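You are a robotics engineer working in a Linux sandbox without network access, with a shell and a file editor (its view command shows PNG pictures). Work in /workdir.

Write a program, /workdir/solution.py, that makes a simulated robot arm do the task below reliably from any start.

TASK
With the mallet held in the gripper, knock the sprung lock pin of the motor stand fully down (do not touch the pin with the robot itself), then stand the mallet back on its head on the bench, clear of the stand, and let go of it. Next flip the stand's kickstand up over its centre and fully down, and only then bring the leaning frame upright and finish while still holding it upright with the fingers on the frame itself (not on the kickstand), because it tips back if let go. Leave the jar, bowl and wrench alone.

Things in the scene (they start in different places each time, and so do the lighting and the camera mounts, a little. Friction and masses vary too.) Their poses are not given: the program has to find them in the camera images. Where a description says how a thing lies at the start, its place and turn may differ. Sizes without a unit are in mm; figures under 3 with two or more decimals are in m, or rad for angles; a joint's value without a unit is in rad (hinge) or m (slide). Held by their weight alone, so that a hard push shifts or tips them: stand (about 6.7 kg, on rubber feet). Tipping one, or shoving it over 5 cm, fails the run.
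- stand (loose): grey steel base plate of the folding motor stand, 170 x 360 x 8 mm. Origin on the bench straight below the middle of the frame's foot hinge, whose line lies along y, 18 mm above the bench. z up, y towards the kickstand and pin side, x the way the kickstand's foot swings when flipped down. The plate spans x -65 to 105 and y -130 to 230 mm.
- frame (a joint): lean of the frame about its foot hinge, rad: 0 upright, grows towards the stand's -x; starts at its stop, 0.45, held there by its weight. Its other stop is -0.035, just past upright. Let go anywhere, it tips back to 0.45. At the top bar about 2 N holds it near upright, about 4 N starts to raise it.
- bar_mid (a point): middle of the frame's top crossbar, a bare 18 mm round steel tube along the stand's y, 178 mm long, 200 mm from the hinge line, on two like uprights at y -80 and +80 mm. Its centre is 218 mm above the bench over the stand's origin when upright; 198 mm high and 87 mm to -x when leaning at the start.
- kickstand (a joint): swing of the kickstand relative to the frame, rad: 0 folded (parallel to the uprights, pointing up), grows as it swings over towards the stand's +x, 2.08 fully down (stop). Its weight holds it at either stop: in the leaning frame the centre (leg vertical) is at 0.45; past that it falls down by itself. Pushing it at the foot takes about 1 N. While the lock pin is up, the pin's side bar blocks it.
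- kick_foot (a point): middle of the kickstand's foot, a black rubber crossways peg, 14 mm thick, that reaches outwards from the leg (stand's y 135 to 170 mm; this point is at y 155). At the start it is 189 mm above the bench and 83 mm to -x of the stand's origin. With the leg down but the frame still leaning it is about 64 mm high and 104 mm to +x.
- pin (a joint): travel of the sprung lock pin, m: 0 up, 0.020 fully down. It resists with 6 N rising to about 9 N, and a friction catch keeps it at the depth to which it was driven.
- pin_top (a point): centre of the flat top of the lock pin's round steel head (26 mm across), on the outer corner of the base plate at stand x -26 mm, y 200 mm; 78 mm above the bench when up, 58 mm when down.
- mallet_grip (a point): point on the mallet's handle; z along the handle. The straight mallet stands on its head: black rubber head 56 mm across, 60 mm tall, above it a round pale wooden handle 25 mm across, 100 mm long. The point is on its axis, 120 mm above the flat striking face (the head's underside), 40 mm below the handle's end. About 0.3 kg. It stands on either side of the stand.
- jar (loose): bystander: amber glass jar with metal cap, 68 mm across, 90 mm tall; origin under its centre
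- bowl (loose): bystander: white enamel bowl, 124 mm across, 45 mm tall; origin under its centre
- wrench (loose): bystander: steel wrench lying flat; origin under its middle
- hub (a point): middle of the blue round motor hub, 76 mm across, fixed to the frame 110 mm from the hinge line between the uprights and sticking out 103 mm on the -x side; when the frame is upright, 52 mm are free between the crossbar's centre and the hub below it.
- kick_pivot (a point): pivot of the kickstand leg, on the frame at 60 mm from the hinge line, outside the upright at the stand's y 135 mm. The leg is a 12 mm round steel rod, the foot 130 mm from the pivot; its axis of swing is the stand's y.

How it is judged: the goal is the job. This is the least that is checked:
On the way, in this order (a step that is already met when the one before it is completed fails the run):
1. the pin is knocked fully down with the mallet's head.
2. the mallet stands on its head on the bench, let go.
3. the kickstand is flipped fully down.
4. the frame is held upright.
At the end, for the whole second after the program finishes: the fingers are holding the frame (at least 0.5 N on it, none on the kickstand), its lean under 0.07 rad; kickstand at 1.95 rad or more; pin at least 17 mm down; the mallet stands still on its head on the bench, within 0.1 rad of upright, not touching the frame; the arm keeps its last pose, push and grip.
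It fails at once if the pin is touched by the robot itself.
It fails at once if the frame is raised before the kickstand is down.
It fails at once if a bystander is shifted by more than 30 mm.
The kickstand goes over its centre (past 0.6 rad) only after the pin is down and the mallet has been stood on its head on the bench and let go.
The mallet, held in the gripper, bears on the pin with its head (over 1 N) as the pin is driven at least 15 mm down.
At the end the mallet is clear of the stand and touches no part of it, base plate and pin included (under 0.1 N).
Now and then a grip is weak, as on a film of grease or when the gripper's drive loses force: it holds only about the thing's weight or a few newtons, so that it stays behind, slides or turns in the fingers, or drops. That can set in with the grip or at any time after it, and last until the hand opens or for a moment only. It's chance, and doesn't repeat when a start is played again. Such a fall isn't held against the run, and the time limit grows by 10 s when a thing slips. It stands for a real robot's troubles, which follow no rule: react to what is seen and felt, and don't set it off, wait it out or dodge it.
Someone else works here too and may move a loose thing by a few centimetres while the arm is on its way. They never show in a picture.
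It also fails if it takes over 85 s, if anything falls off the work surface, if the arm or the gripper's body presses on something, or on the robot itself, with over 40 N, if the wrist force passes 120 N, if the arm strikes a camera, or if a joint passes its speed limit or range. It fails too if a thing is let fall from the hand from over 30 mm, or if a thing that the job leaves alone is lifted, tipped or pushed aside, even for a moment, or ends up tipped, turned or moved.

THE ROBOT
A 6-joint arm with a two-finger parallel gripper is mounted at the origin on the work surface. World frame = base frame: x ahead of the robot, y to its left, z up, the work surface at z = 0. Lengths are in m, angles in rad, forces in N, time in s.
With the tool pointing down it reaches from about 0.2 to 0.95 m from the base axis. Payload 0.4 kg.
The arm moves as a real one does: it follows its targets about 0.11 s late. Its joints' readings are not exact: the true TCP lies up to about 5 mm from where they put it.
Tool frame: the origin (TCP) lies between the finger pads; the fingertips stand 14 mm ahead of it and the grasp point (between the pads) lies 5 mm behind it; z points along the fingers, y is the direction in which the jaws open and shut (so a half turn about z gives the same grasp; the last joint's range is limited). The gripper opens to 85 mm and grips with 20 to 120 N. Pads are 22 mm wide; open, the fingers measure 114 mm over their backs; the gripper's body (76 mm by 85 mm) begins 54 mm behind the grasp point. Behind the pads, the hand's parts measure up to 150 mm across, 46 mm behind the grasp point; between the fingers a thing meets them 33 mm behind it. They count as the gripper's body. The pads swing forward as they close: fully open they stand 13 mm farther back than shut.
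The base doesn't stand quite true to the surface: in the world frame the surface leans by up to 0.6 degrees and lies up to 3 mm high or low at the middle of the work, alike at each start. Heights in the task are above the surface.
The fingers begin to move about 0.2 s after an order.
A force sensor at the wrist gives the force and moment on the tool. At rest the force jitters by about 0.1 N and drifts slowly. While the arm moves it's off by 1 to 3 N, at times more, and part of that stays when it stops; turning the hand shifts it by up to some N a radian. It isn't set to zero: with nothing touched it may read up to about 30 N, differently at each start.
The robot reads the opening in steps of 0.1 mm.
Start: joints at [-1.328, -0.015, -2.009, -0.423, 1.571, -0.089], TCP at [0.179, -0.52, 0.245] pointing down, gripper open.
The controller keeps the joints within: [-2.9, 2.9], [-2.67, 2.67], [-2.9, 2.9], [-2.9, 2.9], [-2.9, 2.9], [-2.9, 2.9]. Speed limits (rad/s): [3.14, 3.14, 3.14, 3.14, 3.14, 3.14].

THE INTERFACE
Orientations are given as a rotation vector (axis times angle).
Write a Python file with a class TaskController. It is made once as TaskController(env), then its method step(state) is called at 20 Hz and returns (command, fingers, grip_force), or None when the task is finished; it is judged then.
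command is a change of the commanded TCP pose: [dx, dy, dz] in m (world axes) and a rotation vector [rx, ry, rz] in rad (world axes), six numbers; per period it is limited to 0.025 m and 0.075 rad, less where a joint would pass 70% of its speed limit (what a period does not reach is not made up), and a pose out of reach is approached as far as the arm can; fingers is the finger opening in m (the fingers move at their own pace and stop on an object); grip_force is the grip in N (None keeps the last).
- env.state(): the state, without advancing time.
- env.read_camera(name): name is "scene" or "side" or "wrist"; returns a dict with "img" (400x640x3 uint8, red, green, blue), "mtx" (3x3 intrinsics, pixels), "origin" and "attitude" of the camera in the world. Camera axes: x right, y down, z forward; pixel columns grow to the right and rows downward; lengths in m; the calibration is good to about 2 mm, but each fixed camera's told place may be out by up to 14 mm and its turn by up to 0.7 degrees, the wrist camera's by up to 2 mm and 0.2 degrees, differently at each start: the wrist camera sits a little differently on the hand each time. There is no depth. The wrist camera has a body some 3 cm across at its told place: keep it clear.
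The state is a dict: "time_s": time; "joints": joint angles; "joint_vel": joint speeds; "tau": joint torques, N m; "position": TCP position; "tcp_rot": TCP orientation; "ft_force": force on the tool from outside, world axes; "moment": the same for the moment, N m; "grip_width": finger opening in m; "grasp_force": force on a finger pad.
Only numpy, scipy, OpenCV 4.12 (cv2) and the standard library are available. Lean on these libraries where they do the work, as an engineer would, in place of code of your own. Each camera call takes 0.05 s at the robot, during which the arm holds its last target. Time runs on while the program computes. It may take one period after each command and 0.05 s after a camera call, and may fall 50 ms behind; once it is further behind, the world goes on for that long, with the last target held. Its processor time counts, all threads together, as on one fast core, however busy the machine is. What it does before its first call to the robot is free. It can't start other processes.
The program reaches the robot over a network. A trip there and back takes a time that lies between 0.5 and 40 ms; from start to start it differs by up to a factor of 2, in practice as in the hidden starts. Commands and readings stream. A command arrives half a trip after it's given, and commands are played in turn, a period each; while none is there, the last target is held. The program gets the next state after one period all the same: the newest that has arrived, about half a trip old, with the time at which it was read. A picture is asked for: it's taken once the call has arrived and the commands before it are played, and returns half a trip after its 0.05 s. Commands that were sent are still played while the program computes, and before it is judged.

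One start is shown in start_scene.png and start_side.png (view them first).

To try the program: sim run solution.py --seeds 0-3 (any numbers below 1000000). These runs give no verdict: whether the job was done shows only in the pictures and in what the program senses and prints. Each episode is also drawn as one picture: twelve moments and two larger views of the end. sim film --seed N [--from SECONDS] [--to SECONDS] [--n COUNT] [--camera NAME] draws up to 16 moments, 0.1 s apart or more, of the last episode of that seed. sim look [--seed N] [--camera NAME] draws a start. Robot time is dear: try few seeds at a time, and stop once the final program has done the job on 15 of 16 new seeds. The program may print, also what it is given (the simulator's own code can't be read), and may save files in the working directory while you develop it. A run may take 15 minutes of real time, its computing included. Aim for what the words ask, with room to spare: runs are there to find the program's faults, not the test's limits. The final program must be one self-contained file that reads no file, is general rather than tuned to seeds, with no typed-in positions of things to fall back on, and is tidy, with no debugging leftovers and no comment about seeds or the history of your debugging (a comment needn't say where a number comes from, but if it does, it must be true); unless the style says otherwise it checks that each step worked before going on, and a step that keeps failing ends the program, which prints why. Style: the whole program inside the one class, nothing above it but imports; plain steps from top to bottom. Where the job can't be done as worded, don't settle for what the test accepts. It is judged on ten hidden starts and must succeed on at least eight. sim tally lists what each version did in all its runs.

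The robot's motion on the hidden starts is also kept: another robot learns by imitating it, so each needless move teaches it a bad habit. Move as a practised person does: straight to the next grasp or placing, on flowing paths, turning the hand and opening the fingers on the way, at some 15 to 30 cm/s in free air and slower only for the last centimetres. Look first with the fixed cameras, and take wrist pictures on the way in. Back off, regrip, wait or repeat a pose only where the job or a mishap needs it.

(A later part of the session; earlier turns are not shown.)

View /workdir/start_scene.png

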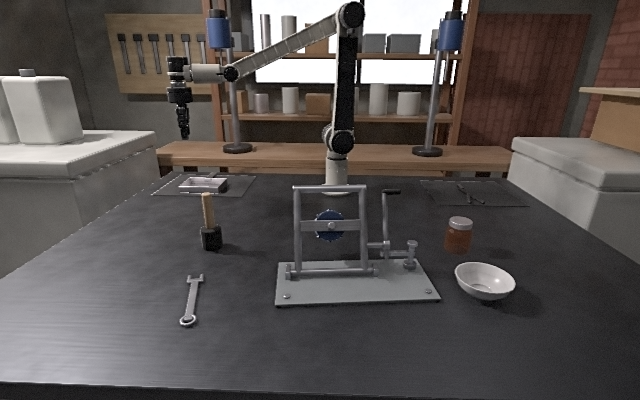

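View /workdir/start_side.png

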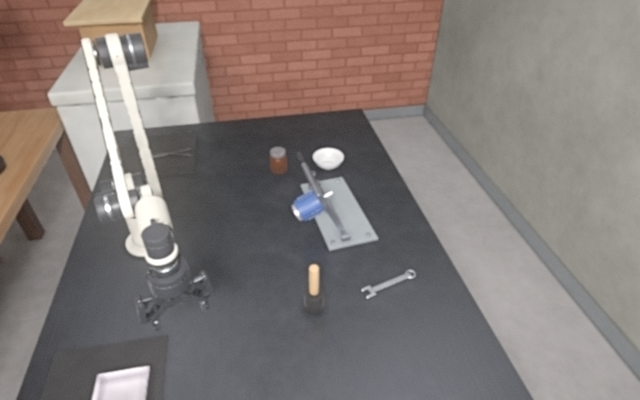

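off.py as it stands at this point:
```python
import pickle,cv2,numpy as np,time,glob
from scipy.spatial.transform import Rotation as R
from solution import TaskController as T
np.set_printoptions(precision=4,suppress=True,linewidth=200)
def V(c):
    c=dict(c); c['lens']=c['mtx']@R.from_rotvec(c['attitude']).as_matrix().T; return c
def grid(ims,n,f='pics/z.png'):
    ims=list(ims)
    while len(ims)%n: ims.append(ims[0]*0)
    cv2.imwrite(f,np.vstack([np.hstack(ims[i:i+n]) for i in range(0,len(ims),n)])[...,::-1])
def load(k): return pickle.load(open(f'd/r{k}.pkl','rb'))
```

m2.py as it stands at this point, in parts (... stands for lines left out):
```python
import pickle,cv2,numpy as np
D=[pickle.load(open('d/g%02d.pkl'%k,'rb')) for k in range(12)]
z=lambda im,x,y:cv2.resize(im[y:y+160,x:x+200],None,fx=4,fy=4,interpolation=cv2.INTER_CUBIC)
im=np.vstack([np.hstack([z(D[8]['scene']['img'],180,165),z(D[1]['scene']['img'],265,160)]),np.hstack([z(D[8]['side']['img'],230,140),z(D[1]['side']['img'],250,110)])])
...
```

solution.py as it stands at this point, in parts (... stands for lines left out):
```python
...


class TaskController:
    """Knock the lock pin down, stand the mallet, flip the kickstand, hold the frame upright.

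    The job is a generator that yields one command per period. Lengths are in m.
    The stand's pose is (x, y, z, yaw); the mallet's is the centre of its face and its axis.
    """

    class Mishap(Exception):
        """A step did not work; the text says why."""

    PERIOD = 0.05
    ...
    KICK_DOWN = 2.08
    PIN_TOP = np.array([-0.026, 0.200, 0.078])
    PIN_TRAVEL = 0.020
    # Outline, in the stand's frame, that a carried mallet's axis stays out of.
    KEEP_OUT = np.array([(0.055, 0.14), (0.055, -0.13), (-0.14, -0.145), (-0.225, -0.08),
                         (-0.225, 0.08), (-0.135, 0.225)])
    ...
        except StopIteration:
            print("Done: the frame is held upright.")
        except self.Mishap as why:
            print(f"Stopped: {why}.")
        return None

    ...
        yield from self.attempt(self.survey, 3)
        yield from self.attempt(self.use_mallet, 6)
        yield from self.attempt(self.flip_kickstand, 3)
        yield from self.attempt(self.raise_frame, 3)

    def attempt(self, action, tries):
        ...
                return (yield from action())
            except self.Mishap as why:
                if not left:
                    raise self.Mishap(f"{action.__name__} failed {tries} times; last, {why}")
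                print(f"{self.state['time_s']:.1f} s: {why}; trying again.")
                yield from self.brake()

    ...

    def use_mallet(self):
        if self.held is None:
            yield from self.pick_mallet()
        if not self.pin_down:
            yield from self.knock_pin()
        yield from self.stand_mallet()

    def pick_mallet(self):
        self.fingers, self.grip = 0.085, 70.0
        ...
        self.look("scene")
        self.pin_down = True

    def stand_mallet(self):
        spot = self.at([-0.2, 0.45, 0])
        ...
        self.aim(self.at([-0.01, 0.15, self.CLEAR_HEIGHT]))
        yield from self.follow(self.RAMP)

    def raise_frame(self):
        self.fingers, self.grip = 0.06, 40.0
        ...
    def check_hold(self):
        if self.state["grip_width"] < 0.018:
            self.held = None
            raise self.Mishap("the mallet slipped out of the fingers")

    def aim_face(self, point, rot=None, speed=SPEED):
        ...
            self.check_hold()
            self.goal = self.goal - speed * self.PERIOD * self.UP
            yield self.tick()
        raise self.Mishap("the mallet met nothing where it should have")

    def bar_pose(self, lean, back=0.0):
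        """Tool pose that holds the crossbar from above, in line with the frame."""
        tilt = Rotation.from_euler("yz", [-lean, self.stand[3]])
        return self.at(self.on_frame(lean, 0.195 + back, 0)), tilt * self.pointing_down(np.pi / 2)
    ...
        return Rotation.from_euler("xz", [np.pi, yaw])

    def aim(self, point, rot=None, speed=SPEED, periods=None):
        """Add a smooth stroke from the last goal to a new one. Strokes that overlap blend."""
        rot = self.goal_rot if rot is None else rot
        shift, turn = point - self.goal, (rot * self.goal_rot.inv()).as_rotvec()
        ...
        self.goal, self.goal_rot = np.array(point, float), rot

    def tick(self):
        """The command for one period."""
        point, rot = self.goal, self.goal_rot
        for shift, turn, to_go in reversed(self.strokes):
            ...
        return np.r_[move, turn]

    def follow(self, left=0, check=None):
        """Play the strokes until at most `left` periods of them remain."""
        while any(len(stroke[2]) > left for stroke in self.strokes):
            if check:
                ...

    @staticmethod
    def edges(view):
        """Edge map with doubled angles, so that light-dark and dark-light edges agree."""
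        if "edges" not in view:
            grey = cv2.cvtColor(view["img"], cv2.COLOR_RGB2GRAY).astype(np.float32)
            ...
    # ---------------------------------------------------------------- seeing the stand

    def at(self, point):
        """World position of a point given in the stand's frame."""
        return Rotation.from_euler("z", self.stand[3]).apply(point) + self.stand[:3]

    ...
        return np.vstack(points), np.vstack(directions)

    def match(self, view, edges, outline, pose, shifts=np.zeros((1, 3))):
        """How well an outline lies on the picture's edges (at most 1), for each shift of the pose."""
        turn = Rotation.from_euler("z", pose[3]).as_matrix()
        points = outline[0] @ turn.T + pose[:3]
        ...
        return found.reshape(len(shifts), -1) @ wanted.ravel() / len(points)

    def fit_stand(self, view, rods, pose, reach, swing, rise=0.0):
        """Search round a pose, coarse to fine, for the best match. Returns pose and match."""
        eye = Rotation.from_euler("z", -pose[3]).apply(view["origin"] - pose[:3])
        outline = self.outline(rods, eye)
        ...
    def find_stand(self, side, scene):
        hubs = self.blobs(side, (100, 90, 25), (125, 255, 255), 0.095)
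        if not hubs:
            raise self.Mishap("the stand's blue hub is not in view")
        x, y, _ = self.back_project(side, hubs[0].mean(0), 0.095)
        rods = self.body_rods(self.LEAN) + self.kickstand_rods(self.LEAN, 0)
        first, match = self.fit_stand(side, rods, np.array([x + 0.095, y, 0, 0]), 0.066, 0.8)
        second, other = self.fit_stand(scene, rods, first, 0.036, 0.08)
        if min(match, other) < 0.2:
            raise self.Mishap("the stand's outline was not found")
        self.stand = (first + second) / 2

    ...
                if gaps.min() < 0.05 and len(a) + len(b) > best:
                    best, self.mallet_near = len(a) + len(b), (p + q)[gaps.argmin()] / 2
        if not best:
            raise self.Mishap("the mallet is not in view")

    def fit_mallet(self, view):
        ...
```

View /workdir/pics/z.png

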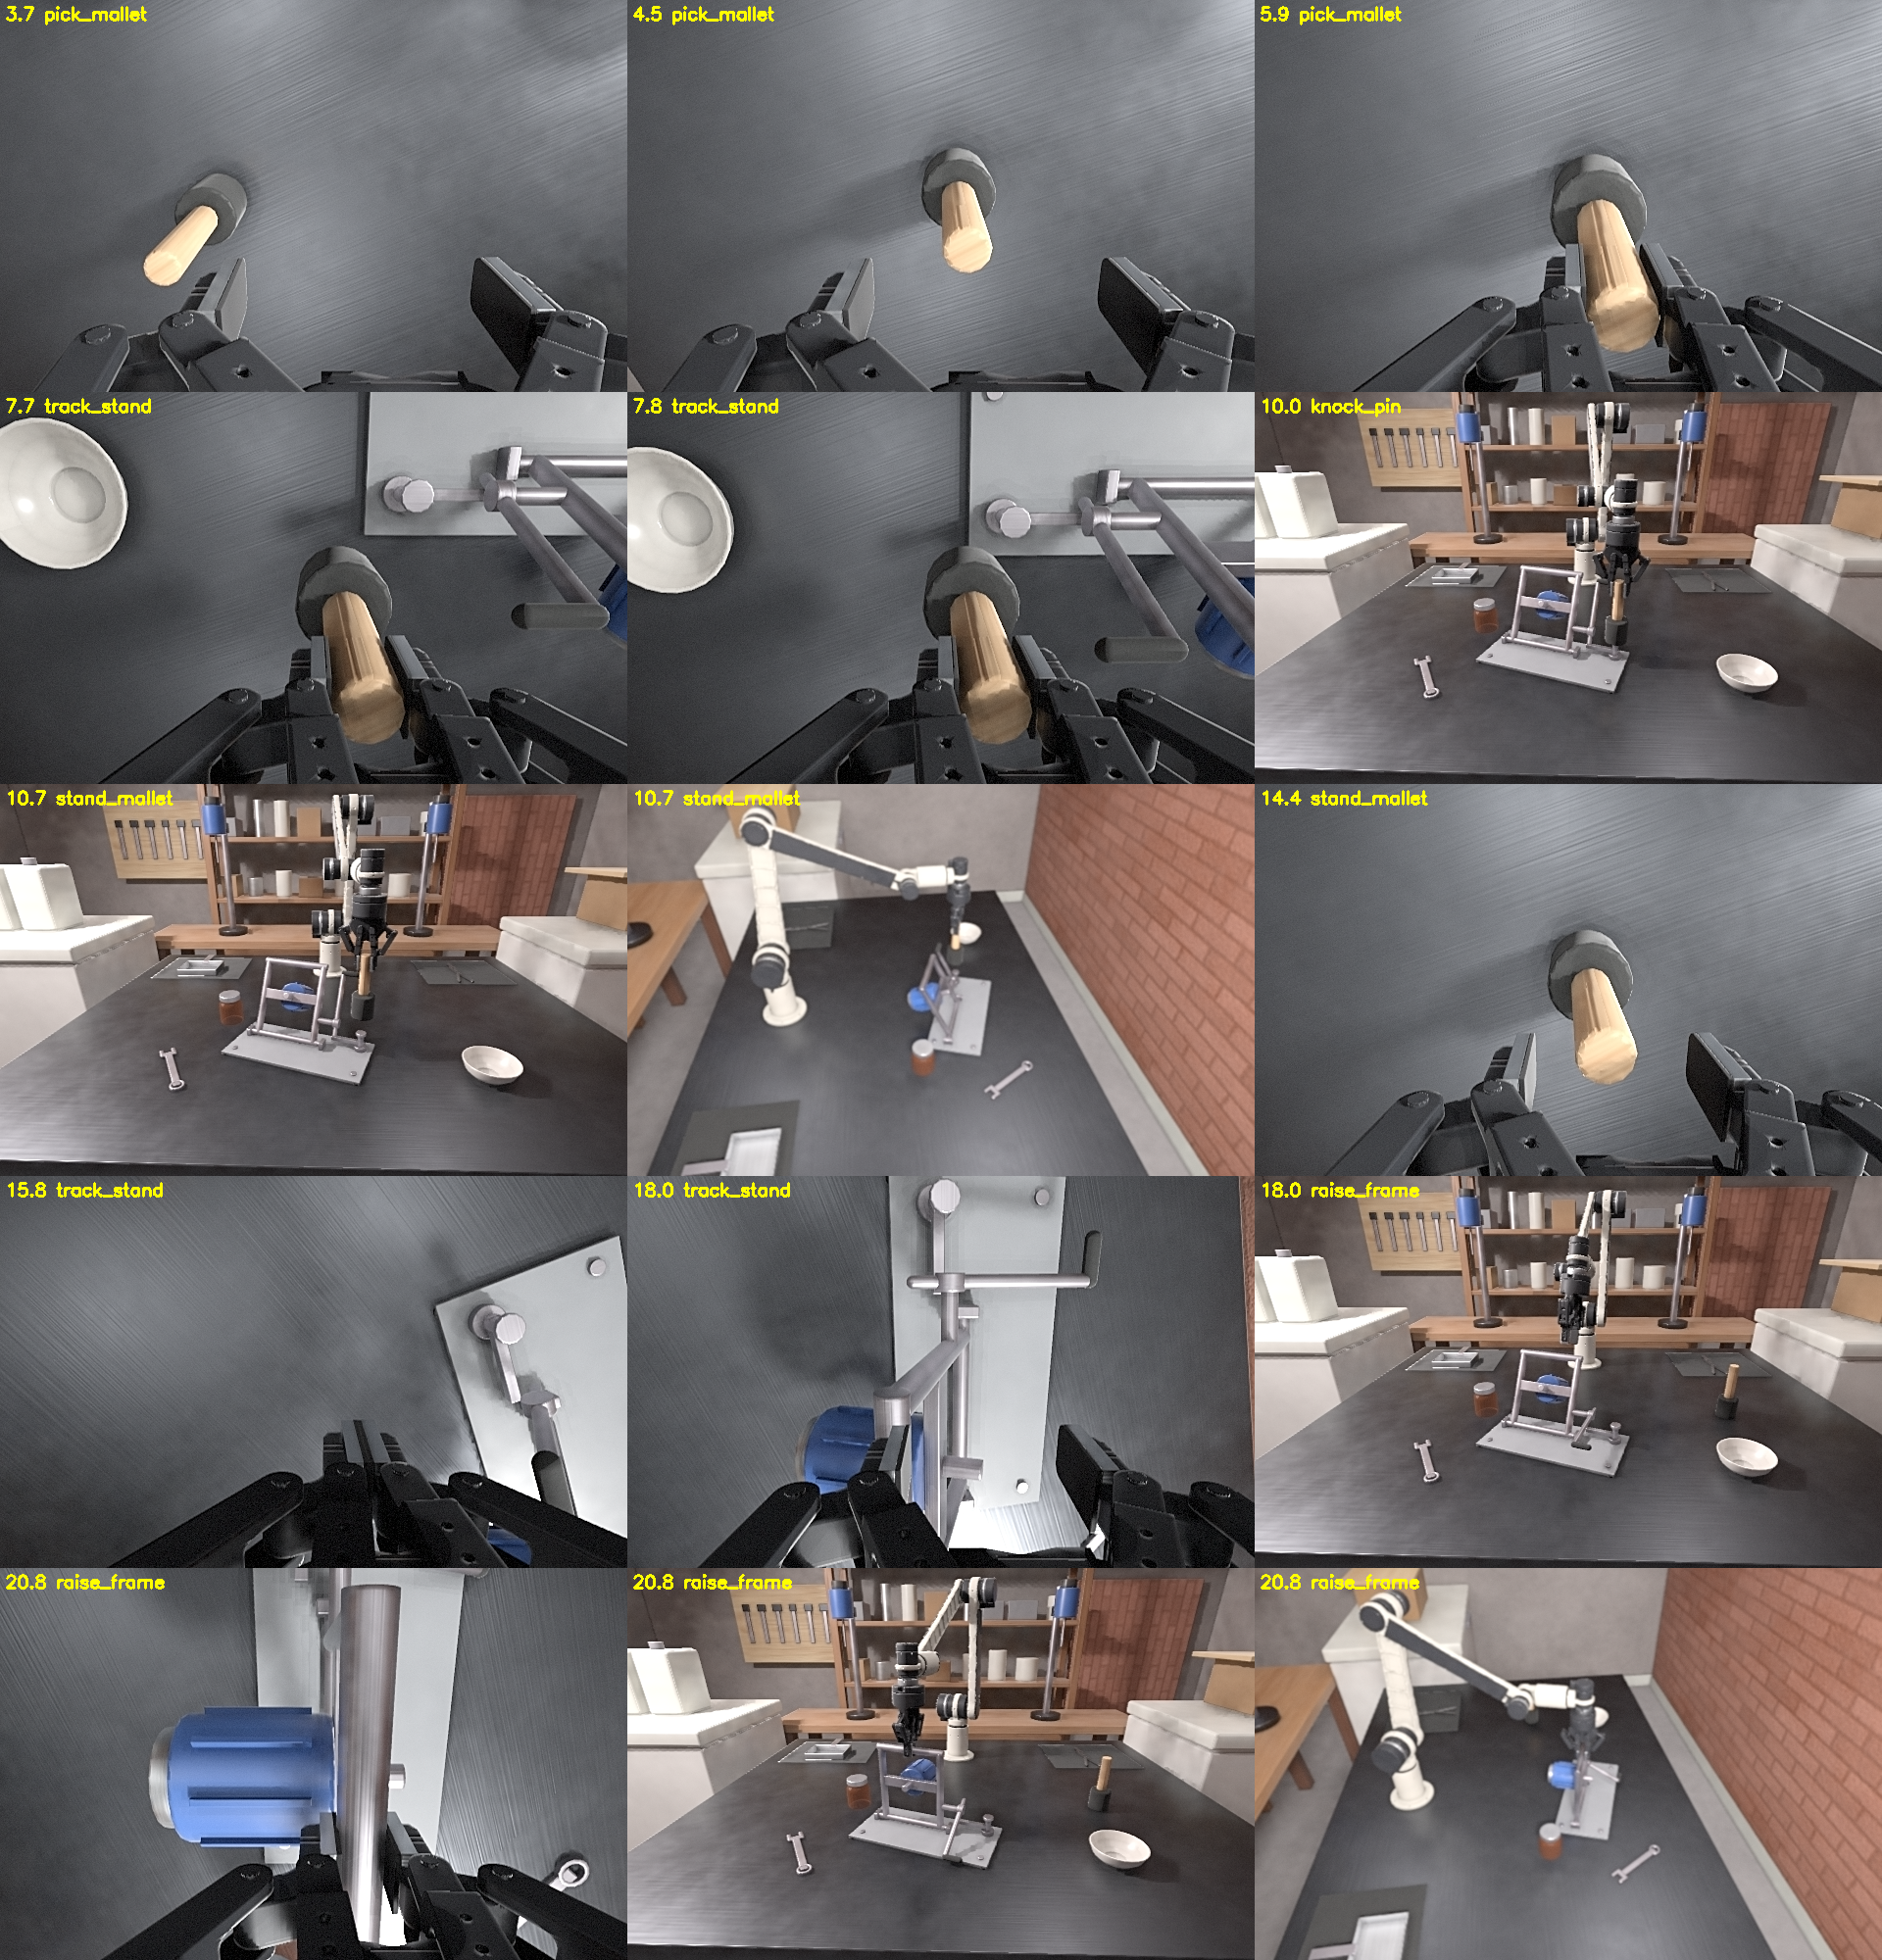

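```bash
cd /workdir; cat > solution.py <<'E'
from collections import deque

import cv2
import numpy as np
from scipy.optimize import least_squares
from scipy.spatial import ConvexHull
from scipy.spatial.transform import Rotation


class TaskController:
    """Knock the lock pin down, stand the mallet, flip the kickstand, hold the frame upright.

    The job is a generator that yields one command per period. Lengths are in m.
    The stand's pose is (x, y, z, yaw). The mallet's pose is (face, axis): the centre of its
    striking face and the direction from there along the handle.
    """

    class Mishap(Exception):
        """A step did not work; the text says why."""

    PERIOD = 0.05
    SPEED = 0.28
    TURN_SPEED = 1.2
    RAMP = 8                                # periods in which a stroke gains or loses its speed
    START_SAG = (0.001, 0.0025, -0.0024)    # first position reading minus the arm's first target
    UP = np.array([0.0, 0.0, 1.0])

    LEAN = 0.45
    UPRIGHT = 0.01
    KICK_DOWN = 2.08
    PIN_TOP = np.array([-0.026, 0.200, 0.078])
    PIN_TRAVEL = 0.020
    PLATE = np.array([(-0.065, -0.13, 0.008), (0.105, -0.13, 0.008),
                      (0.105, 0.23, 0.008), (-0.065, 0.23, 0.008)])
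    # Outline, in the stand's frame, that a carried mallet's axis stays out of.
    KEEP_OUT = np.array([(0.055, 0.14), (0.055, -0.13), (-0.14, -0.145), (-0.225, -0.08),
                         (-0.225, 0.08), (-0.135, 0.225)])

    GRIP_HEIGHT = 0.134                     # TCP above the mallet's face
    CARRY_HEIGHT = 0.115                    # mallet's face above the bench: clears jar and pin
    CLEAR_HEIGHT = 0.25                     # fingers or mallet at this height clear the frame

    def __init__(self, env):
        self.env = env
        self.state = None
        self.forces = deque(maxlen=9)
        self.fingers, self.grip = 0.085, 70.0
        self.goal = self.goal_rot = None    # where the strokes under way end
        self.sent = self.sent_rot = None    # the target that the arm has been given
        self.strokes = []
        self.stand = None
        self.handle = None                  # rough place of the mallet's handle
        self.held = None                    # the mallet's pose in the tool frame, while gripped
        self.hand_camera = None             # the wrist camera in the tool frame
        self.pin_depth = 0.0
        self.script = self.job()

    def step(self, state):
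        self.state = state
        self.forces.append(state["ft_force"])
        try:
            return next(self.script), self.fingers, self.grip
        except StopIteration:
            print("Done: pin down, mallet standing, kickstand down, frame held upright.")
        except self.Mishap as why:
            print(f"Stopped: {why}.")
        return None

    # ---------------------------------------------------------------- the job

    def job(self):
        tool_x = Rotation.from_rotvec(self.state["tcp_rot"]).apply([1, 0, 0])
        self.sent = self.goal = self.state["position"] - self.START_SAG
        self.sent_rot = self.goal_rot = self.pointing_down(np.arctan2(tool_x[1], tool_x[0]))
        yield from self.attempt(self.survey, 3)
        yield from self.attempt(self.knock_pin, 5)
        yield from self.attempt(self.stand_mallet, 4)
        yield from self.attempt(self.flip_kickstand, 3)
        yield from self.attempt(self.raise_frame, 3)

    def attempt(self, action, tries):
        for left in reversed(range(tries)):
            try:
                return (yield from action())
            except self.Mishap as why:
                self.halt()
                if not left:
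                    raise self.Mishap(f"{action.__name__} failed {tries} times; last, {why}")
                print(f"{self.state['time_s']:.1f} s: {why}; trying again.")
            yield from self.back_off()

    def survey(self):
        side, scene = self.look("side"), self.look("scene")
        self.find_stand(side, scene)
        if not self.find_mallet(side, scene):
            raise self.Mishap("the mallet is not in view")
        yield self.tick()

    def knock_pin(self):
        if self.held is None:
            yield from self.grasp_mallet((yield from self.go_to_mallet()))
        if self.held[1][2] > -0.95:         # held askew, as after a fall: stand it up, take it anew
            yield from self.set_mallet_down()
            yield from self.grasp_mallet((yield from self.go_to_mallet()))

        yield from self.carry(self.at(self.PIN_TOP))
        view = self.look("wrist")
        self.track_stand(view, kick=0.0)
        self.track_held(view)
        free = self.steady_force()
        bottom = self.at(self.PIN_TOP) - self.PIN_TRAVEL * self.UP
        if np.linalg.norm((self.face_goal() - bottom)[:2]) > 0.012:
            self.aim_face([*bottom[:2], self.CARRY_HEIGHT])
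            yield from self.follow(self.RAMP, self.check_hold)
        self.aim_face(bottom - 0.003 * self.UP, speed=0.14)
        yield from self.follow(0, self.check_hold, self.force_guard(30))
        yield from self.press(free, 16, 0.04)

        # The pin's spring gives way to 9 N, so what now bears 16 N at this height is its stop.
        slid = self.track_held(self.look("wrist"))
        face, axis = self.held_pose()
        if abs(face[2] - bottom[2]) > 0.008 or np.linalg.norm((face - bottom)[:2]) > 0.02:
            raise self.Mishap("the mallet did not stop where the pin's travel ends")
        self.pin_depth = self.PIN_TRAVEL
        if slid and axis[2] > 0.995 and np.linalg.norm((face - bottom)[:2]) < 0.008:
            print(f"{self.state['time_s']:.1f} s: the mallet slid in the fingers; gripping it anew.")
            self.held = None
            self.aim(face + self.GRIP_HEIGHT * axis, speed=0.1)
            yield from self.open_to(0.045)
            yield from self.follow()
            yield from self.close_on_mallet((face, axis))

    def stand_mallet(self):
        if self.held is None:
            mallet = yield from self.go_to_mallet()
            if self.stands_clear(mallet):
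                return
            yield from self.grasp_mallet(mallet)
        yield from self.set_mallet_down()

    def flip_kickstand(self):
        """Push the foot over the centre with the back of a finger; it falls the rest of the way."""
        start = np.array([-0.13, 0.158, 0.189])
        self.aim(self.at(start + 0.045 * self.UP), self.pointing_down(self.stand[3] + np.pi / 2))
        yield from self.wait(0.2)
        self.fingers = 0.0
        yield from self.follow(self.RAMP)
        view = self.look("wrist")
        moved = self.track_stand(view, kick=0.0)
        depths = np.linspace(0, self.PIN_TRAVEL, 11)
        if self.read_joint(view, self.pin_rods, depths) < 0.008:
            raise self.Mishap("the pin is seen to be up")
        if moved > 0.012:
            self.aim(self.at(start + 0.045 * self.UP))
            yield from self.follow(self.RAMP)

        self.aim(self.at(start), speed=0.15)
        yield from self.follow(5, self.force_guard(15))
        self.aim(self.at([0.0, 0.158, 0.195]), speed=0.15)
        yield from self.follow(self.RAMP, self.force_guard(10))
        self.aim(self.at([-0.01, 0.15, self.CLEAR_HEIGHT]))
        yield from self.follow(self.RAMP)

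        yield from self.go_to_crossbar()
        swings = np.linspace(0, self.KICK_DOWN, 27)
        for _ in range(4):
            view = self.look("wrist")
            self.track_stand(view)
            if self.read_joint(view, self.kickstand_rods, swings) > 1.95:
                return
            yield from self.wait(0.3)
        raise self.Mishap("the kickstand is not down")

    def raise_frame(self):
        if not self.strokes and self.fingers > 0.06:
            yield from self.go_to_crossbar()
            self.track_stand(self.look("wrist"))
        lean = self.LEAN - 0.01             # the closing fingers must not force the frame's stop
        self.aim(*self.crossbar_pose(lean), speed=0.15)
        yield from self.follow(3, self.force_guard(15))
        yield from self.close_on(0.018, "the crossbar")

        guard = self.force_guard(25)
        for lean in np.linspace(lean, self.UPRIGHT, 15)[1:]:
            self.aim(*self.crossbar_pose(lean), periods=1)
            guard()
            yield self.tick()

        for _ in range(3):
            yield from self.follow(0, guard)
            yield from self.wait(0.15)
            self.track_stand(self.look("wrist"), lean=None)
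            x, _, z = self.local(self.state["position"])
            if not self.gripping(0.018):
                print(f"{self.state['time_s']:.1f} s: the grip on the crossbar gave; gripping anew.")
                yield from self.open_to(0.04)
                yield from self.close_on(0.018, "the crossbar")
            elif abs(np.arctan2(-x, z - 0.018) - self.UPRIGHT) > 0.025:
                self.aim(*self.crossbar_pose(self.UPRIGHT), speed=0.05)
            else:
                return
        raise self.Mishap("the frame is not held upright")

    # ---------------------------------------------------------------- handling

    def go_to_mallet(self):
        """Come in above the mallet and return its pose as the wrist camera sees it."""
        self.fingers = 0.085
        above = [*self.handle[:2], max(self.CLEAR_HEIGHT, self.goal[2])]
        self.aim(above, self.pointing_down(self.stand[3]))
        yield from self.follow(self.RAMP)
        mallet = self.fit_mallet(self.look("wrist"))
        if mallet is None:
            yield from self.wait(0.4)
            mallet = self.fit_mallet(self.look("wrist"))
        if mallet is None:
            raise self.Mishap("the mallet is not below the hand")
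        return mallet

    def grasp_mallet(self, mallet):
        """Go down round the handle, following it if it has been moved, and close."""
        for back, speed in ((0.046, 0.16), (0.0, 0.12)):
            for _ in range(4):
                self.aim(*self.handle_pose(mallet, back), speed=speed)
                yield from self.follow(4, self.force_guard(15))
                before, mallet = mallet, self.fit_mallet(self.look("wrist"), mallet) or mallet
                shift = self.handle_pose(mallet)[0] - self.handle_pose(before)[0]
                if np.linalg.norm(shift) < (0.012 if back else 0.006):
                    break
            else:
                raise self.Mishap("the mallet does not keep still")
        yield from self.close_on_mallet(mallet)

    def handle_pose(self, mallet, back=0.0):
        """Tool pose for the handle: along it if the mallet stands, slanting if it lies."""
        face, axis = mallet
        if axis[2] > 0.8:
            tilt = Rotation.align_vectors(axis, self.UP)[0]
            return face + (self.GRIP_HEIGHT + back) * axis, tilt * self.pointing_down(self.stand[3])
        point = face + 0.125 * axis
        along = axis * np.sign(axis[:2] @ point[:2])
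        across = np.cross(self.UP, axis)
        slant = Rotation.from_rotvec(0.6 * across / np.linalg.norm(across))
        rot = slant * self.pointing_down(np.arctan2(along[1], along[0]))
        return point + (1.5 * back - 0.003) * slant.apply(self.UP), rot

    def close_on_mallet(self, mallet):
        self.grip = 70.0 if mallet[1][2] > 0.8 else 120.0
        yield from self.close_on(0.025, "the mallet's handle")
        view = self.look("wrist")
        position, tool = self.state["position"], Rotation.from_rotvec(self.state["tcp_rot"])
        self.hand_camera = {"origin": tool.inv().apply(view["origin"] - position),
                            "lens": view["lens"] @ tool.as_matrix()}
        face, axis = tool.inv().apply([mallet[0] - position, mallet[1]]) * [1, 0, 1]
        self.held = face, axis / np.linalg.norm(axis)
        self.track_held(view)

    def carry(self, to):
        """Lift the mallet and take it to above a point: round the frame, or failing that over it."""
        here = self.face_goal()
        way = self.route(here, to)
        height = self.CARRY_HEIGHT if way else self.CLEAR_HEIGHT
        self.aim(self.goal + (height - here[2]) * self.UP)
        yield from self.follow(self.RAMP, self.check_hold)
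        for point in way or [to]:
            self.aim_face([*point[:2], height])
            yield from self.follow(self.RAMP, self.check_hold)

    def route(self, start, end):
        """Points of the shortest way round the frame; none if an end is within its outline."""
        points = np.vstack([self.local(start)[:2], self.local(end)[:2], self.KEEP_OUT])
        if not any(self.within(self.KEEP_OUT, point) for point in np.linspace(*points[:2], 60)):
            return [end]
        ring = ConvexHull(points).vertices.tolist()
        if 0 not in ring or 1 not in ring:
            return []
        ways = []
        for order in (ring, ring[::-1]):
            order = np.roll(order, -order.index(0)).tolist()
            ways.append(points[order[:order.index(1) + 1]])
        way = min(ways, key=lambda way: np.linalg.norm(np.diff(way, axis=0), axis=1).sum())
        return [self.at([*point, 0]) for point in way[1:]]

    def set_mallet_down(self):
        spot = self.find_spot(self.look("scene"), self.face_goal())
        yield from self.carry(spot)
        self.track_held(self.look("wrist"))
        free = self.steady_force()
        self.aim_face(spot + 0.003 * self.UP, speed=0.18)
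        yield from self.follow(0, self.check_hold, self.force_guard(20))
        yield from self.press(free, 2.5, 0.035)
        face, axis = self.held_pose()
        if face[2] > 0.012:
            raise self.Mishap("the mallet met something above the bench")

        self.held, self.handle = None, face + 0.11 * axis
        yield from self.open_to(0.06)
        self.aim(self.goal - 0.1 * self.goal_rot.apply(self.UP), speed=0.22)
        yield from self.follow(self.RAMP - 2)
        mallet = self.fit_mallet(self.look("wrist"))
        if mallet is None or not self.stands_clear(mallet):
            raise self.Mishap("the mallet is not seen standing clear of the stand")

    def stands_clear(self, mallet):
        face, axis = mallet
        x, y, z = self.local(face)
        return axis[2] > 0.995 and z < 0.004 and not (-0.22 < x < 0.17 and -0.18 < y < 0.28)

    def go_to_crossbar(self):
        self.fingers, self.grip = 0.06, 40.0
        self.aim(*self.crossbar_pose(self.LEAN, 0.06))
        yield from self.follow(self.RAMP)

    def crossbar_pose(self, lean, back=0.0):
        """Tool pose that holds the crossbar from above, in line with the frame."""
        tilt = Rotation.from_euler("yz", [-lean, self.stand[3]])
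        return self.at(self.on_frame(lean, 0.195 + back, 0)), tilt * self.pointing_down(np.pi / 2)

    def back_off(self):
        """After a mishap: draw back, let things settle and, if the hand is empty, look afresh."""
        if self.held is None:
            yield from self.open_to(0.085)
            self.aim(self.goal - 0.04 * self.goal_rot.apply(self.UP), speed=0.2)
            yield from self.follow(self.RAMP)
            self.aim([*self.goal[:2], np.clip(self.goal[2], 0.28, 0.32)])
        else:
            self.aim(self.goal + 0.03 * self.UP, speed=0.2)
        yield from self.follow()
        yield from self.wait(0.2)
        if self.held is None and self.handle is not None:
            self.find_mallet(self.look("side"), self.look("scene"))

    # ---------------------------------------------------------------- fingers and feel

    def open_to(self, width):
        self.fingers = width
        yield from self.wait(1.5, lambda: self.state["grip_width"] > 0.035)

    def close_on(self, width, what):
        self.fingers = 0.0
        yield from self.wait(1.3, lambda: self.gripping(width) or self.state["grip_width"] < 0.01)
        if not self.gripping(width):
            raise self.Mishap(f"the fingers have no firm grip on {what}")

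    def gripping(self, width):
        return (abs(self.state["grip_width"] - width) < 0.005
                and self.state["grasp_force"] > 0.5 * self.grip)

    def check_hold(self):
        if self.state["grip_width"] < 0.018:
            self.held, self.handle = None, self.held_pose()[0] * [1, 1, 0]
            raise self.Mishap("the mallet slipped out of the fingers")

    def steady_force(self):
        return np.median(self.forces, axis=0)

    def force_guard(self, limit):
        """A check that fails once the force on the tool differs too much from what it is now."""
        free = self.steady_force()

        def check():
            if all(np.linalg.norm(self.forces[i] - free) > limit for i in (-1, -2)):
                raise self.Mishap("the hand met an unexpected force")
        return check

    def press(self, free, force, depth):
        """Creep down until the mallet is pushed up with the given force."""
        for _ in range(round(depth / 0.001)):
            self.check_hold()
            if self.state["ft_force"][2] - free[2] > force:
                return
            self.goal = self.goal - 0.001 * self.UP
            yield self.tick()
        raise self.Mishap("the mallet met nothing where it should have")

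    def held_pose(self):
        face, axis = Rotation.from_rotvec(self.state["tcp_rot"]).apply(self.held)
        return self.state["position"] + face, axis

    # ---------------------------------------------------------------- motion

    @staticmethod
    def pointing_down(yaw):
        return Rotation.from_euler("xz", [np.pi, yaw])

    def aim(self, point, rot=None, speed=SPEED, periods=None):
        """Add a smooth stroke from the last goal to a new one. Strokes that overlap blend."""
        rot = self.goal_rot if rot is None else rot
        shift, turn = point - self.goal, (rot * self.goal_rot.inv()).as_rotvec()
        seconds = max(np.linalg.norm(shift) / speed, np.linalg.norm(turn) / self.TURN_SPEED)
        periods = periods or max(int(np.ceil(seconds / self.PERIOD)), 2)
        pace = np.convolve(np.ones(periods), np.hanning(self.RAMP + 2)[1:-1])
        self.strokes.append((shift, turn, list(1 - np.cumsum(pace) / pace.sum())))
        self.goal, self.goal_rot = np.array(point, float), rot

    def aim_face(self, point, speed=SPEED):
        """Aim the held mallet's face at a point, with the mallet upright."""
        face, axis = self.held
        rot = self.pointing_down(self.stand[3]) * Rotation.align_vectors(-self.UP, axis)[0]
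        self.aim(point - rot.apply(face), rot, speed)

    def face_goal(self):
        return self.goal + self.goal_rot.apply(self.held[0])

    def tick(self):
        """The command for one period."""
        point, rot = self.goal, self.goal_rot
        for shift, turn, to_go in reversed(self.strokes):
            share = to_go.pop(0)
            point, rot = point - share * shift, Rotation.from_rotvec(-share * turn) * rot
        self.strokes = [stroke for stroke in self.strokes if stroke[2]]
        move, turn = point - self.sent, (rot * self.sent_rot.inv()).as_rotvec()
        move *= 0.022 / max(np.linalg.norm(move), 0.022)
        turn *= 0.07 / max(np.linalg.norm(turn), 0.07)
        self.sent, self.sent_rot = self.sent + move, Rotation.from_rotvec(turn) * self.sent_rot
        return np.r_[move, turn]

    def follow(self, left=0, *checks):
        """Play the strokes until at most `left` periods of them remain."""
        while any(len(stroke[2]) > left for stroke in self.strokes):
            for check in checks:
                check()
            yield self.tick()

    def wait(self, seconds, done=lambda: False):
        for _ in range(round(seconds / self.PERIOD)):
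            if done():
                return
            yield self.tick()

    def halt(self):
        """Drop the strokes and take the target back to where the arm is."""
        self.strokes = []
        self.goal, self.goal_rot = self.state["position"], self.sent_rot

    # ---------------------------------------------------------------- cameras

    def look(self, name):
        view = dict(self.env.read_camera(name))
        view["lens"] = view["mtx"] @ Rotation.from_rotvec(view["attitude"]).as_matrix().T
        return view

    @staticmethod
    def project(view, points):
        seen = (points - view["origin"]) @ view["lens"].T
        return seen[..., :2] / np.maximum(seen[..., 2:], 1e-3)

    @staticmethod
    def back_project(view, pixel, height):
        ray = np.linalg.solve(view["lens"], [*pixel, 1])
        return view["origin"] + ray * (height - view["origin"][2]) / ray[2]

    @staticmethod
    def circle(radius, count):
        angles = np.arange(count) * 2 * np.pi / count
        return radius * np.c_[np.cos(angles), np.sin(angles), np.zeros(count)]

    @staticmethod
    def within(polygon, point):
        corners = polygon[:, :2].astype(np.float32)
        return cv2.pointPolygonTest(corners, (float(point[0]), float(point[1])), False) > 0

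    def patches(self, view, low, high):
        """Border pixels of each patch of an HSV colour over the work area, largest first."""
        mask = cv2.inRange(cv2.cvtColor(view["img"], cv2.COLOR_RGB2HSV), low, high)
        mask = cv2.morphologyEx(mask, cv2.MORPH_OPEN, np.ones((3, 3), np.uint8))
        mask = cv2.morphologyEx(mask, cv2.MORPH_CLOSE, np.ones((3, 3), np.uint8))
        borders = cv2.findContours(mask, cv2.RETR_EXTERNAL, cv2.CHAIN_APPROX_NONE)[0]
        found = []
        for border in sorted(borders, key=cv2.contourArea, reverse=True):
            pixels = border[:, 0].astype(float)
            x, y, _ = self.back_project(view, pixels.mean(0), 0.1)
            if len(pixels) > 16 and 0.15 < x < 0.9 and abs(y) < 0.7:
                found.append(pixels)
        return found

    @staticmethod
    def edges(view):
        """Edge map with doubled angles, so that light-dark and dark-light edges agree."""
        if "edges" not in view:
            grey = cv2.cvtColor(view["img"], cv2.COLOR_RGB2GRAY).astype(np.float32)
            grey = cv2.GaussianBlur(cv2.sqrt(grey + 4), (0, 0), 0.8)
            gx, gy = (cv2.Sobel(grey, -1, *order, scale=1 / 8) for order in ((1, 0), (0, 1)))
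            weight = 1 / (cv2.magnitude(gx, gy) + 0.1) ** 2
            view["edges"] = cv2.merge([(gx * gx - gy * gy) * weight, 2 * gx * gy * weight])
        return view["edges"]

    def outline(self, view, rods, pose):
        """Points and directions on the outlines of rods (end, end, radius), in the pose's frame."""
        eye = Rotation.from_euler("z", -pose[3]).apply(view["origin"] - pose[:3])
        points, directions = [], []
        for a, b, radius in rods:
            length = np.linalg.norm(b - a)
            count = max(int(length / 0.012), 1)
            line = a + np.outer((np.arange(count) + 0.5) / count, b - a)
            side = np.cross(b - a, a - eye)
            for sign in (1, -1) if radius else (0,):
                points.append(line + sign * radius * side / np.linalg.norm(side))
                directions.append(np.tile((b - a) / length, (count, 1)))
        return np.vstack(points), np.vstack(directions)

    def match(self, view, edges, outline, pose, shifts=np.zeros((1, 3))):
        """How well an outline lies on the picture's edges (at most 1), for each shift of the pose."""
        turn = Rotation.from_euler("z", pose[3]).as_matrix()
        points = outline[0] @ turn.T + pose[:3]
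        along = self.project(view, points + 0.002 * outline[1] @ turn.T) - self.project(view, points)
        angle = 2 * np.arctan2(along[:, 1], along[:, 0])
        wanted = -np.c_[np.cos(angle), np.sin(angle)].astype(np.float32)
        pixels = self.project(view, points + shifts[:, None]).astype(np.float32)
        found = cv2.remap(edges, pixels, None, cv2.INTER_LINEAR)
        return found.reshape(len(shifts), -1) @ wanted.ravel() / len(points)

    def find_spot(self, scene, near):
        """The nearest place beside the stand where the scene camera sees bare bench."""
        pose, _ = self.fit_stand(scene, self.stand_rods(self.LEAN, 0.0), self.stand, 0.042, 0.04)
        smooth = cv2.GaussianBlur(cv2.sqrt(scene["img"].astype(np.float32) + 4), (0, 0), 1.5)
        gx, gy = (cv2.Sobel(smooth, -1, *order, scale=1 / 8) for order in ((1, 0), (0, 1)))
        busy = cv2.magnitude(gx, gy).max(axis=2) > 0.2
        spots = self.at([(x, y, 0) for x in np.arange(-0.26, 0.13, 0.02)
                         for y in np.r_[0.31:0.54:0.02, -0.21:-0.44:-0.02]])
        for spot in sorted(spots, key=lambda spot: np.linalg.norm(spot - near)):
            rim = self.project(scene, spot + (pose - self.stand)[:3] + self.circle(0.07, 16))
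            patch = cv2.fillConvexPoly(np.zeros(busy.shape, np.uint8), rim.astype(np.int32), 1)
            if 0.35 < np.linalg.norm(spot) < 0.82 and patch.any() and busy[patch > 0].sum() < 4:
                return spot
        raise self.Mishap("no bare place for the mallet is in view")

    # ---------------------------------------------------------------- seeing the stand

    def at(self, point):
        """World position of a point given in the stand's frame."""
        return Rotation.from_euler("z", self.stand[3]).apply(point) + self.stand[:3]

    def local(self, point):
        return Rotation.from_euler("z", -self.stand[3]).apply(point - self.stand[:3])

    @staticmethod
    def on_frame(lean, radius, y):
        return np.array([-radius * np.sin(lean), y, 0.018 + radius * np.cos(lean)])

    def stand_rods(self, lean, kick):
        """The plate's edges, and the frame and kickstand unless their angle is None."""
        rods = [(self.PLATE[i - 1], self.PLATE[i], 0) for i in range(4)]
        if lean is not None:
            tubes = [((0.015, -0.08), (0.19, -0.08)), ((0.015, 0.08), (0.19, 0.08)),
                     ((0.2, -0.085), (0.2, 0.085))]
            rods += [(self.on_frame(lean, *a), self.on_frame(lean, *b), 0.009) for a, b in tubes]
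        return rods if kick is None else rods + self.kickstand_rods(kick)

    def kickstand_rods(self, kick):
        pivot = self.on_frame(self.LEAN, 0.06, 0.135)
        leg = np.array([np.sin(kick - self.LEAN), 0, np.cos(kick - self.LEAN)])
        foot = pivot + 0.13 * leg
        return [(pivot + 0.015 * leg, foot, 0.006), (foot, foot + [0, 0.037, 0], 0.007)]

    def pin_rods(self, depth):
        rim = self.PIN_TOP - depth * self.UP + self.circle(0.013, 16)
        return [(rim[i - 1], rim[i], 0) for i in range(16)]

    def fit_stand(self, view, rods, pose, reach, swing):
        """Search round a pose, coarse to fine, for the best match. Returns pose and match."""
        outline = self.outline(view, rods, pose)
        pixel = np.linalg.norm(view["origin"] - pose[:3]) / view["mtx"][0, 0]
        for step in (0.006, 0.003, 0.0015, 0.00075):
            edges = cv2.GaussianBlur(self.edges(view), (0, 0), max(0.5 * step / pixel, 0.3))
            moves, turns = (size * np.arange(-round(span / size), round(span / size) + 1)
                            for span, size in ((reach, step), (swing, 7 * step)))
            shifts = np.stack(np.meshgrid(moves, moves, 0), -1).reshape(-1, 3)
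            scores = np.array([self.match(view, edges, outline, pose + [0, 0, 0, turn], shifts)
                               for turn in turns]) - 0.4 * np.linalg.norm(shifts, axis=1)
            i, j = np.unravel_index(scores.argmax(), scores.shape)
            pose = pose + [*shifts[j], turns[i]]
            reach, swing = 1.5 * step, 7 * step
        return pose, scores.max()

    def find_stand(self, side, scene):
        hubs = self.patches(side, (100, 90, 25), (125, 255, 255))
        if not hubs:
            raise self.Mishap("the stand's blue hub is not in view")
        x, y, _ = self.back_project(side, hubs[0].mean(0), 0.095)
        rods = self.stand_rods(self.LEAN, 0.0)
        first, match = self.fit_stand(side, rods, np.array([x + 0.095, y, 0, 0]), 0.066, 0.8)
        second, other = self.fit_stand(scene, rods, first, 0.042, 0.08)
        if min(match, other) < 0.2:
            raise self.Mishap("the stand's outline was not found")
        self.stand = (first + second) / 2

    def track_stand(self, view, lean=LEAN, kick=None):
        """Refine the stand's pose from a wrist picture. Returns how far it moved."""
        pose, match = self.fit_stand(view, self.stand_rods(lean, kick), self.stand, 0.048, 0.08)
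        if match < 0.1:
            raise self.Mishap("the stand is not where it was")
        before, self.stand = self.stand, pose
        return np.linalg.norm((pose - before)[:2])

    def read_joint(self, view, rods_at, values):
        """The value of one of the stand's joints at which its part best matches the picture."""
        edges = cv2.GaussianBlur(self.edges(view), (0, 0), 1.0)
        return max(values, key=lambda value: self.match(
            view, edges, self.outline(view, rods_at(value), self.stand), self.stand)[0])

    # ---------------------------------------------------------------- seeing the mallet

    def wood(self, view):
        return self.patches(view, (11, 40, 45), (28, 170, 255))

    def find_mallet(self, side, scene):
        """Rough place of the handle: where the two cameras' rays through wooden patches meet."""
        heights = np.arange(0.01, 0.22, 0.005)[:, None]
        pairs = [(a, b) for a in self.wood(side)[:3] for b in self.wood(scene)[:3]]
        for a, b in sorted(pairs, key=lambda pair: -len(pair[0]) * len(pair[1])):
            first = self.back_project(side, a.mean(0), heights)
            second = self.back_project(scene, b.mean(0), heights)
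            gaps = np.linalg.norm(first - second, axis=1)
            if gaps.min() < 0.05:
                self.handle = (first + second)[gaps.argmin()] / 2
                return True
        return False

    def fit_handle(self, camera, pixels, pose_of, guess):
        """Fit the handle's silhouette to a patch. Returns the misfit in pixels and the pose."""
        fan = self.circle(1, 16)[:, :2]
        seen = (pixels @ fan.T).max(0) + 1
        rim = self.circle(0.0125, 16)

        def misfit(values):
            face, axis = pose_of(values)
            side = np.cross(axis, [0.6, 0.7, 0.39])
            side /= np.linalg.norm(side)
            ring = face + rim[:, :2] @ [side, np.cross(axis, side)]
            ends = np.vstack([ring + 0.06 * axis, ring + 0.16 * axis])
            return (self.project(camera, ends) @ fan.T).max(0) - seen

        fit = least_squares(misfit, guess, loss="soft_l1", x_scale="jac", ftol=1e-3, max_nfev=20)
        return np.abs(fit.fun).mean(), pose_of(fit.x)

    def resting_pose(self, values, floor):
        """Pose of a mallet whose head, at x, y and tipped by a rotation vector, touches the floor."""
        x, y, *tip = values
        axis = Rotation.from_rotvec([*tip, 0]).apply(self.UP) if tip else self.UP
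        height = floor + 0.03 * abs(axis[2]) + 0.028 * np.linalg.norm(axis[:2])
        return np.array([x, y, height]) - 0.03 * axis, axis

    def floor_at(self, point):
        """Height of what a mallet's head would rest on: the pin, the plate or the bench."""
        point = self.local(point)
        if np.linalg.norm((point - self.PIN_TOP)[:2]) < 0.016:
            return self.PIN_TOP[2] - self.pin_depth
        return self.PLATE[0, 2] if self.within(self.PLATE, point) else 0.0

    def fit_mallet(self, view, before=None):
        """The free mallet's pose from a wrist picture, or None."""
        for pixels in self.wood(view)[:2]:
            fits = []
            for floor in (0.0, self.PLATE[0, 2], self.PIN_TOP[2] - self.pin_depth):
                guess = self.back_project(view, pixels.mean(0), floor + 0.125)[:2]
                fit = self.fit_handle(view, pixels, lambda v: self.resting_pose(v, floor), guess)
                if floor == self.floor_at(fit[1][0]):
                    fits.append(fit)
                    if fit[0] < 2.5:
                        break
            else:
                fits += self.fit_fallen(view, pixels)
            misfit, (face, axis) = min(fits, key=lambda fit: fit[0])
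            if misfit < 4:
                self.handle = face + 0.11 * axis
                return face, axis
        return None

    def fit_fallen(self, view, pixels):
        """Fits of a mallet that stands askew and of one that lies, its head at the likelier end."""
        middle = self.back_project(view, pixels.mean(0), 0.028)
        floor = min(self.floor_at(middle), self.PLATE[0, 2])
        flat = np.array([self.back_project(view, pixel, 0.028)[:2] for pixel in pixels[::4]])
        along = np.linalg.svd(flat - flat.mean(0))[2][0]
        origin = np.zeros(4)

        def fit(guess):
            return self.fit_handle(view, pixels, lambda v: self.resting_pose(v, floor), guess)

        def head_match(fit):
            face, axis = fit[1]
            head = self.outline(view, [(face, face + 0.061 * axis, 0.028)], origin)
            shifts = np.vstack([np.zeros(3), self.circle(0.002, 8)])
            return self.match(view, self.edges(view), head, origin, shifts).max()

        lying = [fit([*(middle[:2] - 0.08 * way), -way[1] * np.pi / 2, way[0] * np.pi / 2])
                 for way in (along, -along)]
        askew = fit([*self.back_project(view, pixels.mean(0), 0.125)[:2], 0.05, 0.05])
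        return [max(lying, key=head_match)] + ([askew] if askew[1][1][2] > 0.8 else [])

    def track_held(self, view):
        """Follow the mallet's slide and turn between the pads. Returns whether it has slipped."""
        def pose_of(values):
            offset, length, tilt = values
            axis = -np.array([np.sin(tilt), 0, np.cos(tilt)])
            return np.array([offset, 0, 0]) - length * axis, axis

        face, axis = self.held
        length = face[2] / -axis[2]
        guess = [face[0] + length * axis[0], length, np.arctan2(-axis[0], -axis[2])]
        for pixels in self.wood(view)[:1]:
            misfit, seen = self.fit_handle(self.hand_camera, pixels, pose_of, guess)
            if misfit < 3.5 and np.linalg.norm(seen[0] - face) > 0.005:
                self.held = seen
                return True
        return False
E
cat > t2.py <<'E'
from off import *
t=T(None)
ims=[]
for k in('36393','35674'):
    log,pics=load(k)
    for n,c,st,fn,S,h in pics:
        t.stand=S;t.state=st;c=V(c);t0=time.time()
        orig=T.fit_handle
        def fh(*a):
            r=orig(t,*a);print('    fit',round(r[0],2),*r[1]);return r
        t.fit_handle=fh
        print(fn,n,st['time_s'])
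        if n=='wrist' and fn in('pick_mallet','stand_mallet') and st['grip_width']>.03: t.fit_mallet(c)
        elif n=='wrist' and .02<st['grip_width']<.03:
            if fn=='pick_mallet':
                tool=R.from_rotvec(st['tcp_rot']);t.hand_camera={"origin": tool.inv().apply(c["origin"] - st['position']),"lens": c["lens"] @ tool.as_matrix()}
            t.held=(.134*t.UP,-t.UP);t.track_held(c)
        elif n=='wrist':
            m=t.track_stand(c,lean=None if fn=='raise_frame' else .45)
            print('   ',m,t.stand,t.read_joint(c,t.pin_rods,np.linspace(-.01,.03,21)),t.read_joint(c,t.kickstand_rods,np.arange(0,2.5,.04)))
        elif fn=='knock_pin':
            s=t.find_spot(c,t.at(t.PIN_TOP));print('   spot',t.local(s))
        print('    ms',int(1e3*(time.time()-t0)))
for k in range(12):
    d=pickle.load(open('d/g%02d.pkl'%k,'rb'));a,b=V(d['side']),V(d['scene'])
    t.find_stand(a,b);ok=t.find_mallet(a,b);s=t.find_spot(b,t.at(t.PIN_TOP));print(ok,t.handle,t.local(s))
    smooth = cv2.GaussianBlur(cv2.sqrt(b["img"].astype(np.float32) + 4), (0, 0), 1.5)
    gx, gy = (cv2.Sobel(smooth, -1, *order, scale=1 / 8) for order in ((1, 0), (0, 1)))
    busy = cv2.magnitude(gx, gy).max(axis=2) > 0.2
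    im=b['img'].copy();im[busy,0]=255;cv2.polylines(im,[t.project(b,s+t.circle(.07,16)).astype(np.int32)],1,(0,255,0));ims.append(im[150:350,120:620])
grid(ims,3)
E
python3 t2.py
```

View /workdir/pics/z.png

```text
survey side 0.0
    ms 0
survey scene 0.0
    ms 0
pick_mallet wrist 3.725
    fit 0.94 [0.4436 0.4158 0.    ] [0. 0. 1.]
    ms 5
pick_mallet wrist 4.45
    fit 0.9 [0.4446 0.4145 0.    ] [0. 0. 1.]
    ms 3
pick_mallet wrist 5.8833
    fit 1.14 [-0.0016  0.      0.1334] [ 0.0167 -0.     -0.9999]
    ms 3
track_stand wrist 7.7083
    fit 1.21 [-0.0017  0.      0.1335] [ 0.0169 -0.     -0.9999]
    ms 3
track_stand wrist 7.8417
    fit 1.2 [-0.0017  0.      0.1336] [ 0.0166 -0.     -0.9999]
    ms 3
knock_pin scene 9.975
   spot [-0.12  0.31  0.  ]
    ms 43
stand_mallet scene 10.6583
    ms 0
stand_mallet side 10.6583
    ms 0
stand_mallet wrist 14.4167
    fit 0.72 [0.4452 0.4149 0.    ] [0. 0. 1.]
    ms 4
track_stand wrist 15.8
    0.0016770509831248563 [ 0.5668 -0.1263  0.     -0.3307] 0.019999999999999997 0.0
    ms 46
track_stand wrist 18.025
    0.0016770509831248563 [ 0.5661 -0.1278  0.     -0.3308] 0.022 2.32
    ms 47
raise_frame scene 18.025
    ms 0
raise_frame wrist 20.8333
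    0.008551315688243535 [ 0.5683 -0.1188  0.     -0.3307] -0.01 0.0
    ms 42
raise_frame scene 20.8333
    ms 0
raise_frame side 20.8333
    ms 0
survey side 0.0
    ms 0
survey scene 0.0
    ms 0
pick_mallet wrist 3.6667
    fit 0.77 [0.3812 0.367  0.    ] [0. 0. 1.]
    ms 3
pick_mallet wrist 4.3917
    fit 0.72 [0.3824 0.367  0.    ] [0. 0. 1.]
    ms 3
pick_mallet wrist 5.8167
    fit 0.67 [-0.0022  0.      0.1411] [-0.017  -0.     -0.9999]
    ms 4
track_stand wrist 7.95
    fit 0.6 [-0.0022  0.      0.1418] [-0.0204 -0.     -0.9998]
    ms 5
track_stand wrist 8.0833
    fit 0.59 [-0.0022  0.      0.1416] [-0.0197 -0.     -0.9998]
    ms 5
knock_pin scene 10.3083
   spot [-0.14  0.31  0.  ]
    ms 35
stand_mallet scene 10.9833
    ms 0
stand_mallet side 10.9833
    ms 0
stand_mallet wrist 15.1333
    fit 0.68 [0.3831 0.3685 0.    ] [0. 0. 1.]
    ms 4
track_stand wrist 16.6083
    0.0022500000000000853 [ 0.6335 -0.177   0.     -0.4935] 0.022 0.0
    ms 47
track_stand wrist 18.8333
    0.0037500000000000033 [ 0.6305 -0.1793  0.     -0.4988] 0.022 2.32
    ms 46
raise_frame scene 18.8333
    ms 0
raise_frame wrist 21.6333
    0.012093386622447834 [ 0.6372 -0.168   0.     -0.4987] -0.01 0.0
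    ms 38
raise_frame scene 21.6333
    ms 0
raise_frame side 21.6333
    ms 0
True [ 0.4895 -0.2731  0.115 ] [-0.14  0.47  0.  ]
True [ 0.4337 -0.3724  0.095 ] [-0.06  0.49  0.  ]
True [0.4928 0.3809 0.125 ] [-0.02  0.33  0.  ]
True [0.4635 0.3826 0.11  ] [-0.12  0.31  0.  ]
True [0.5275 0.3845 0.125 ] [-0.24  0.47  0.  ]
True [0.384  0.4259 0.115 ] [-0.08  0.31  0.  ]
True [0.4457 0.4494 0.125 ] [-0.08  0.33  0.  ]
True [ 0.4475 -0.2386  0.115 ] [0.1  0.33 0.  ]
True [0.3764 0.3895 0.115 ] [-0.02  0.33  0.  ]
True [0.3532 0.2082 0.145 ] [-0.2   0.35  0.  ]
True [0.4514 0.2656 0.1   ] [-0.14  0.37  0.  ]
True [0.4476 0.3717 0.12  ] [-0.    0.37  0.  ]
```

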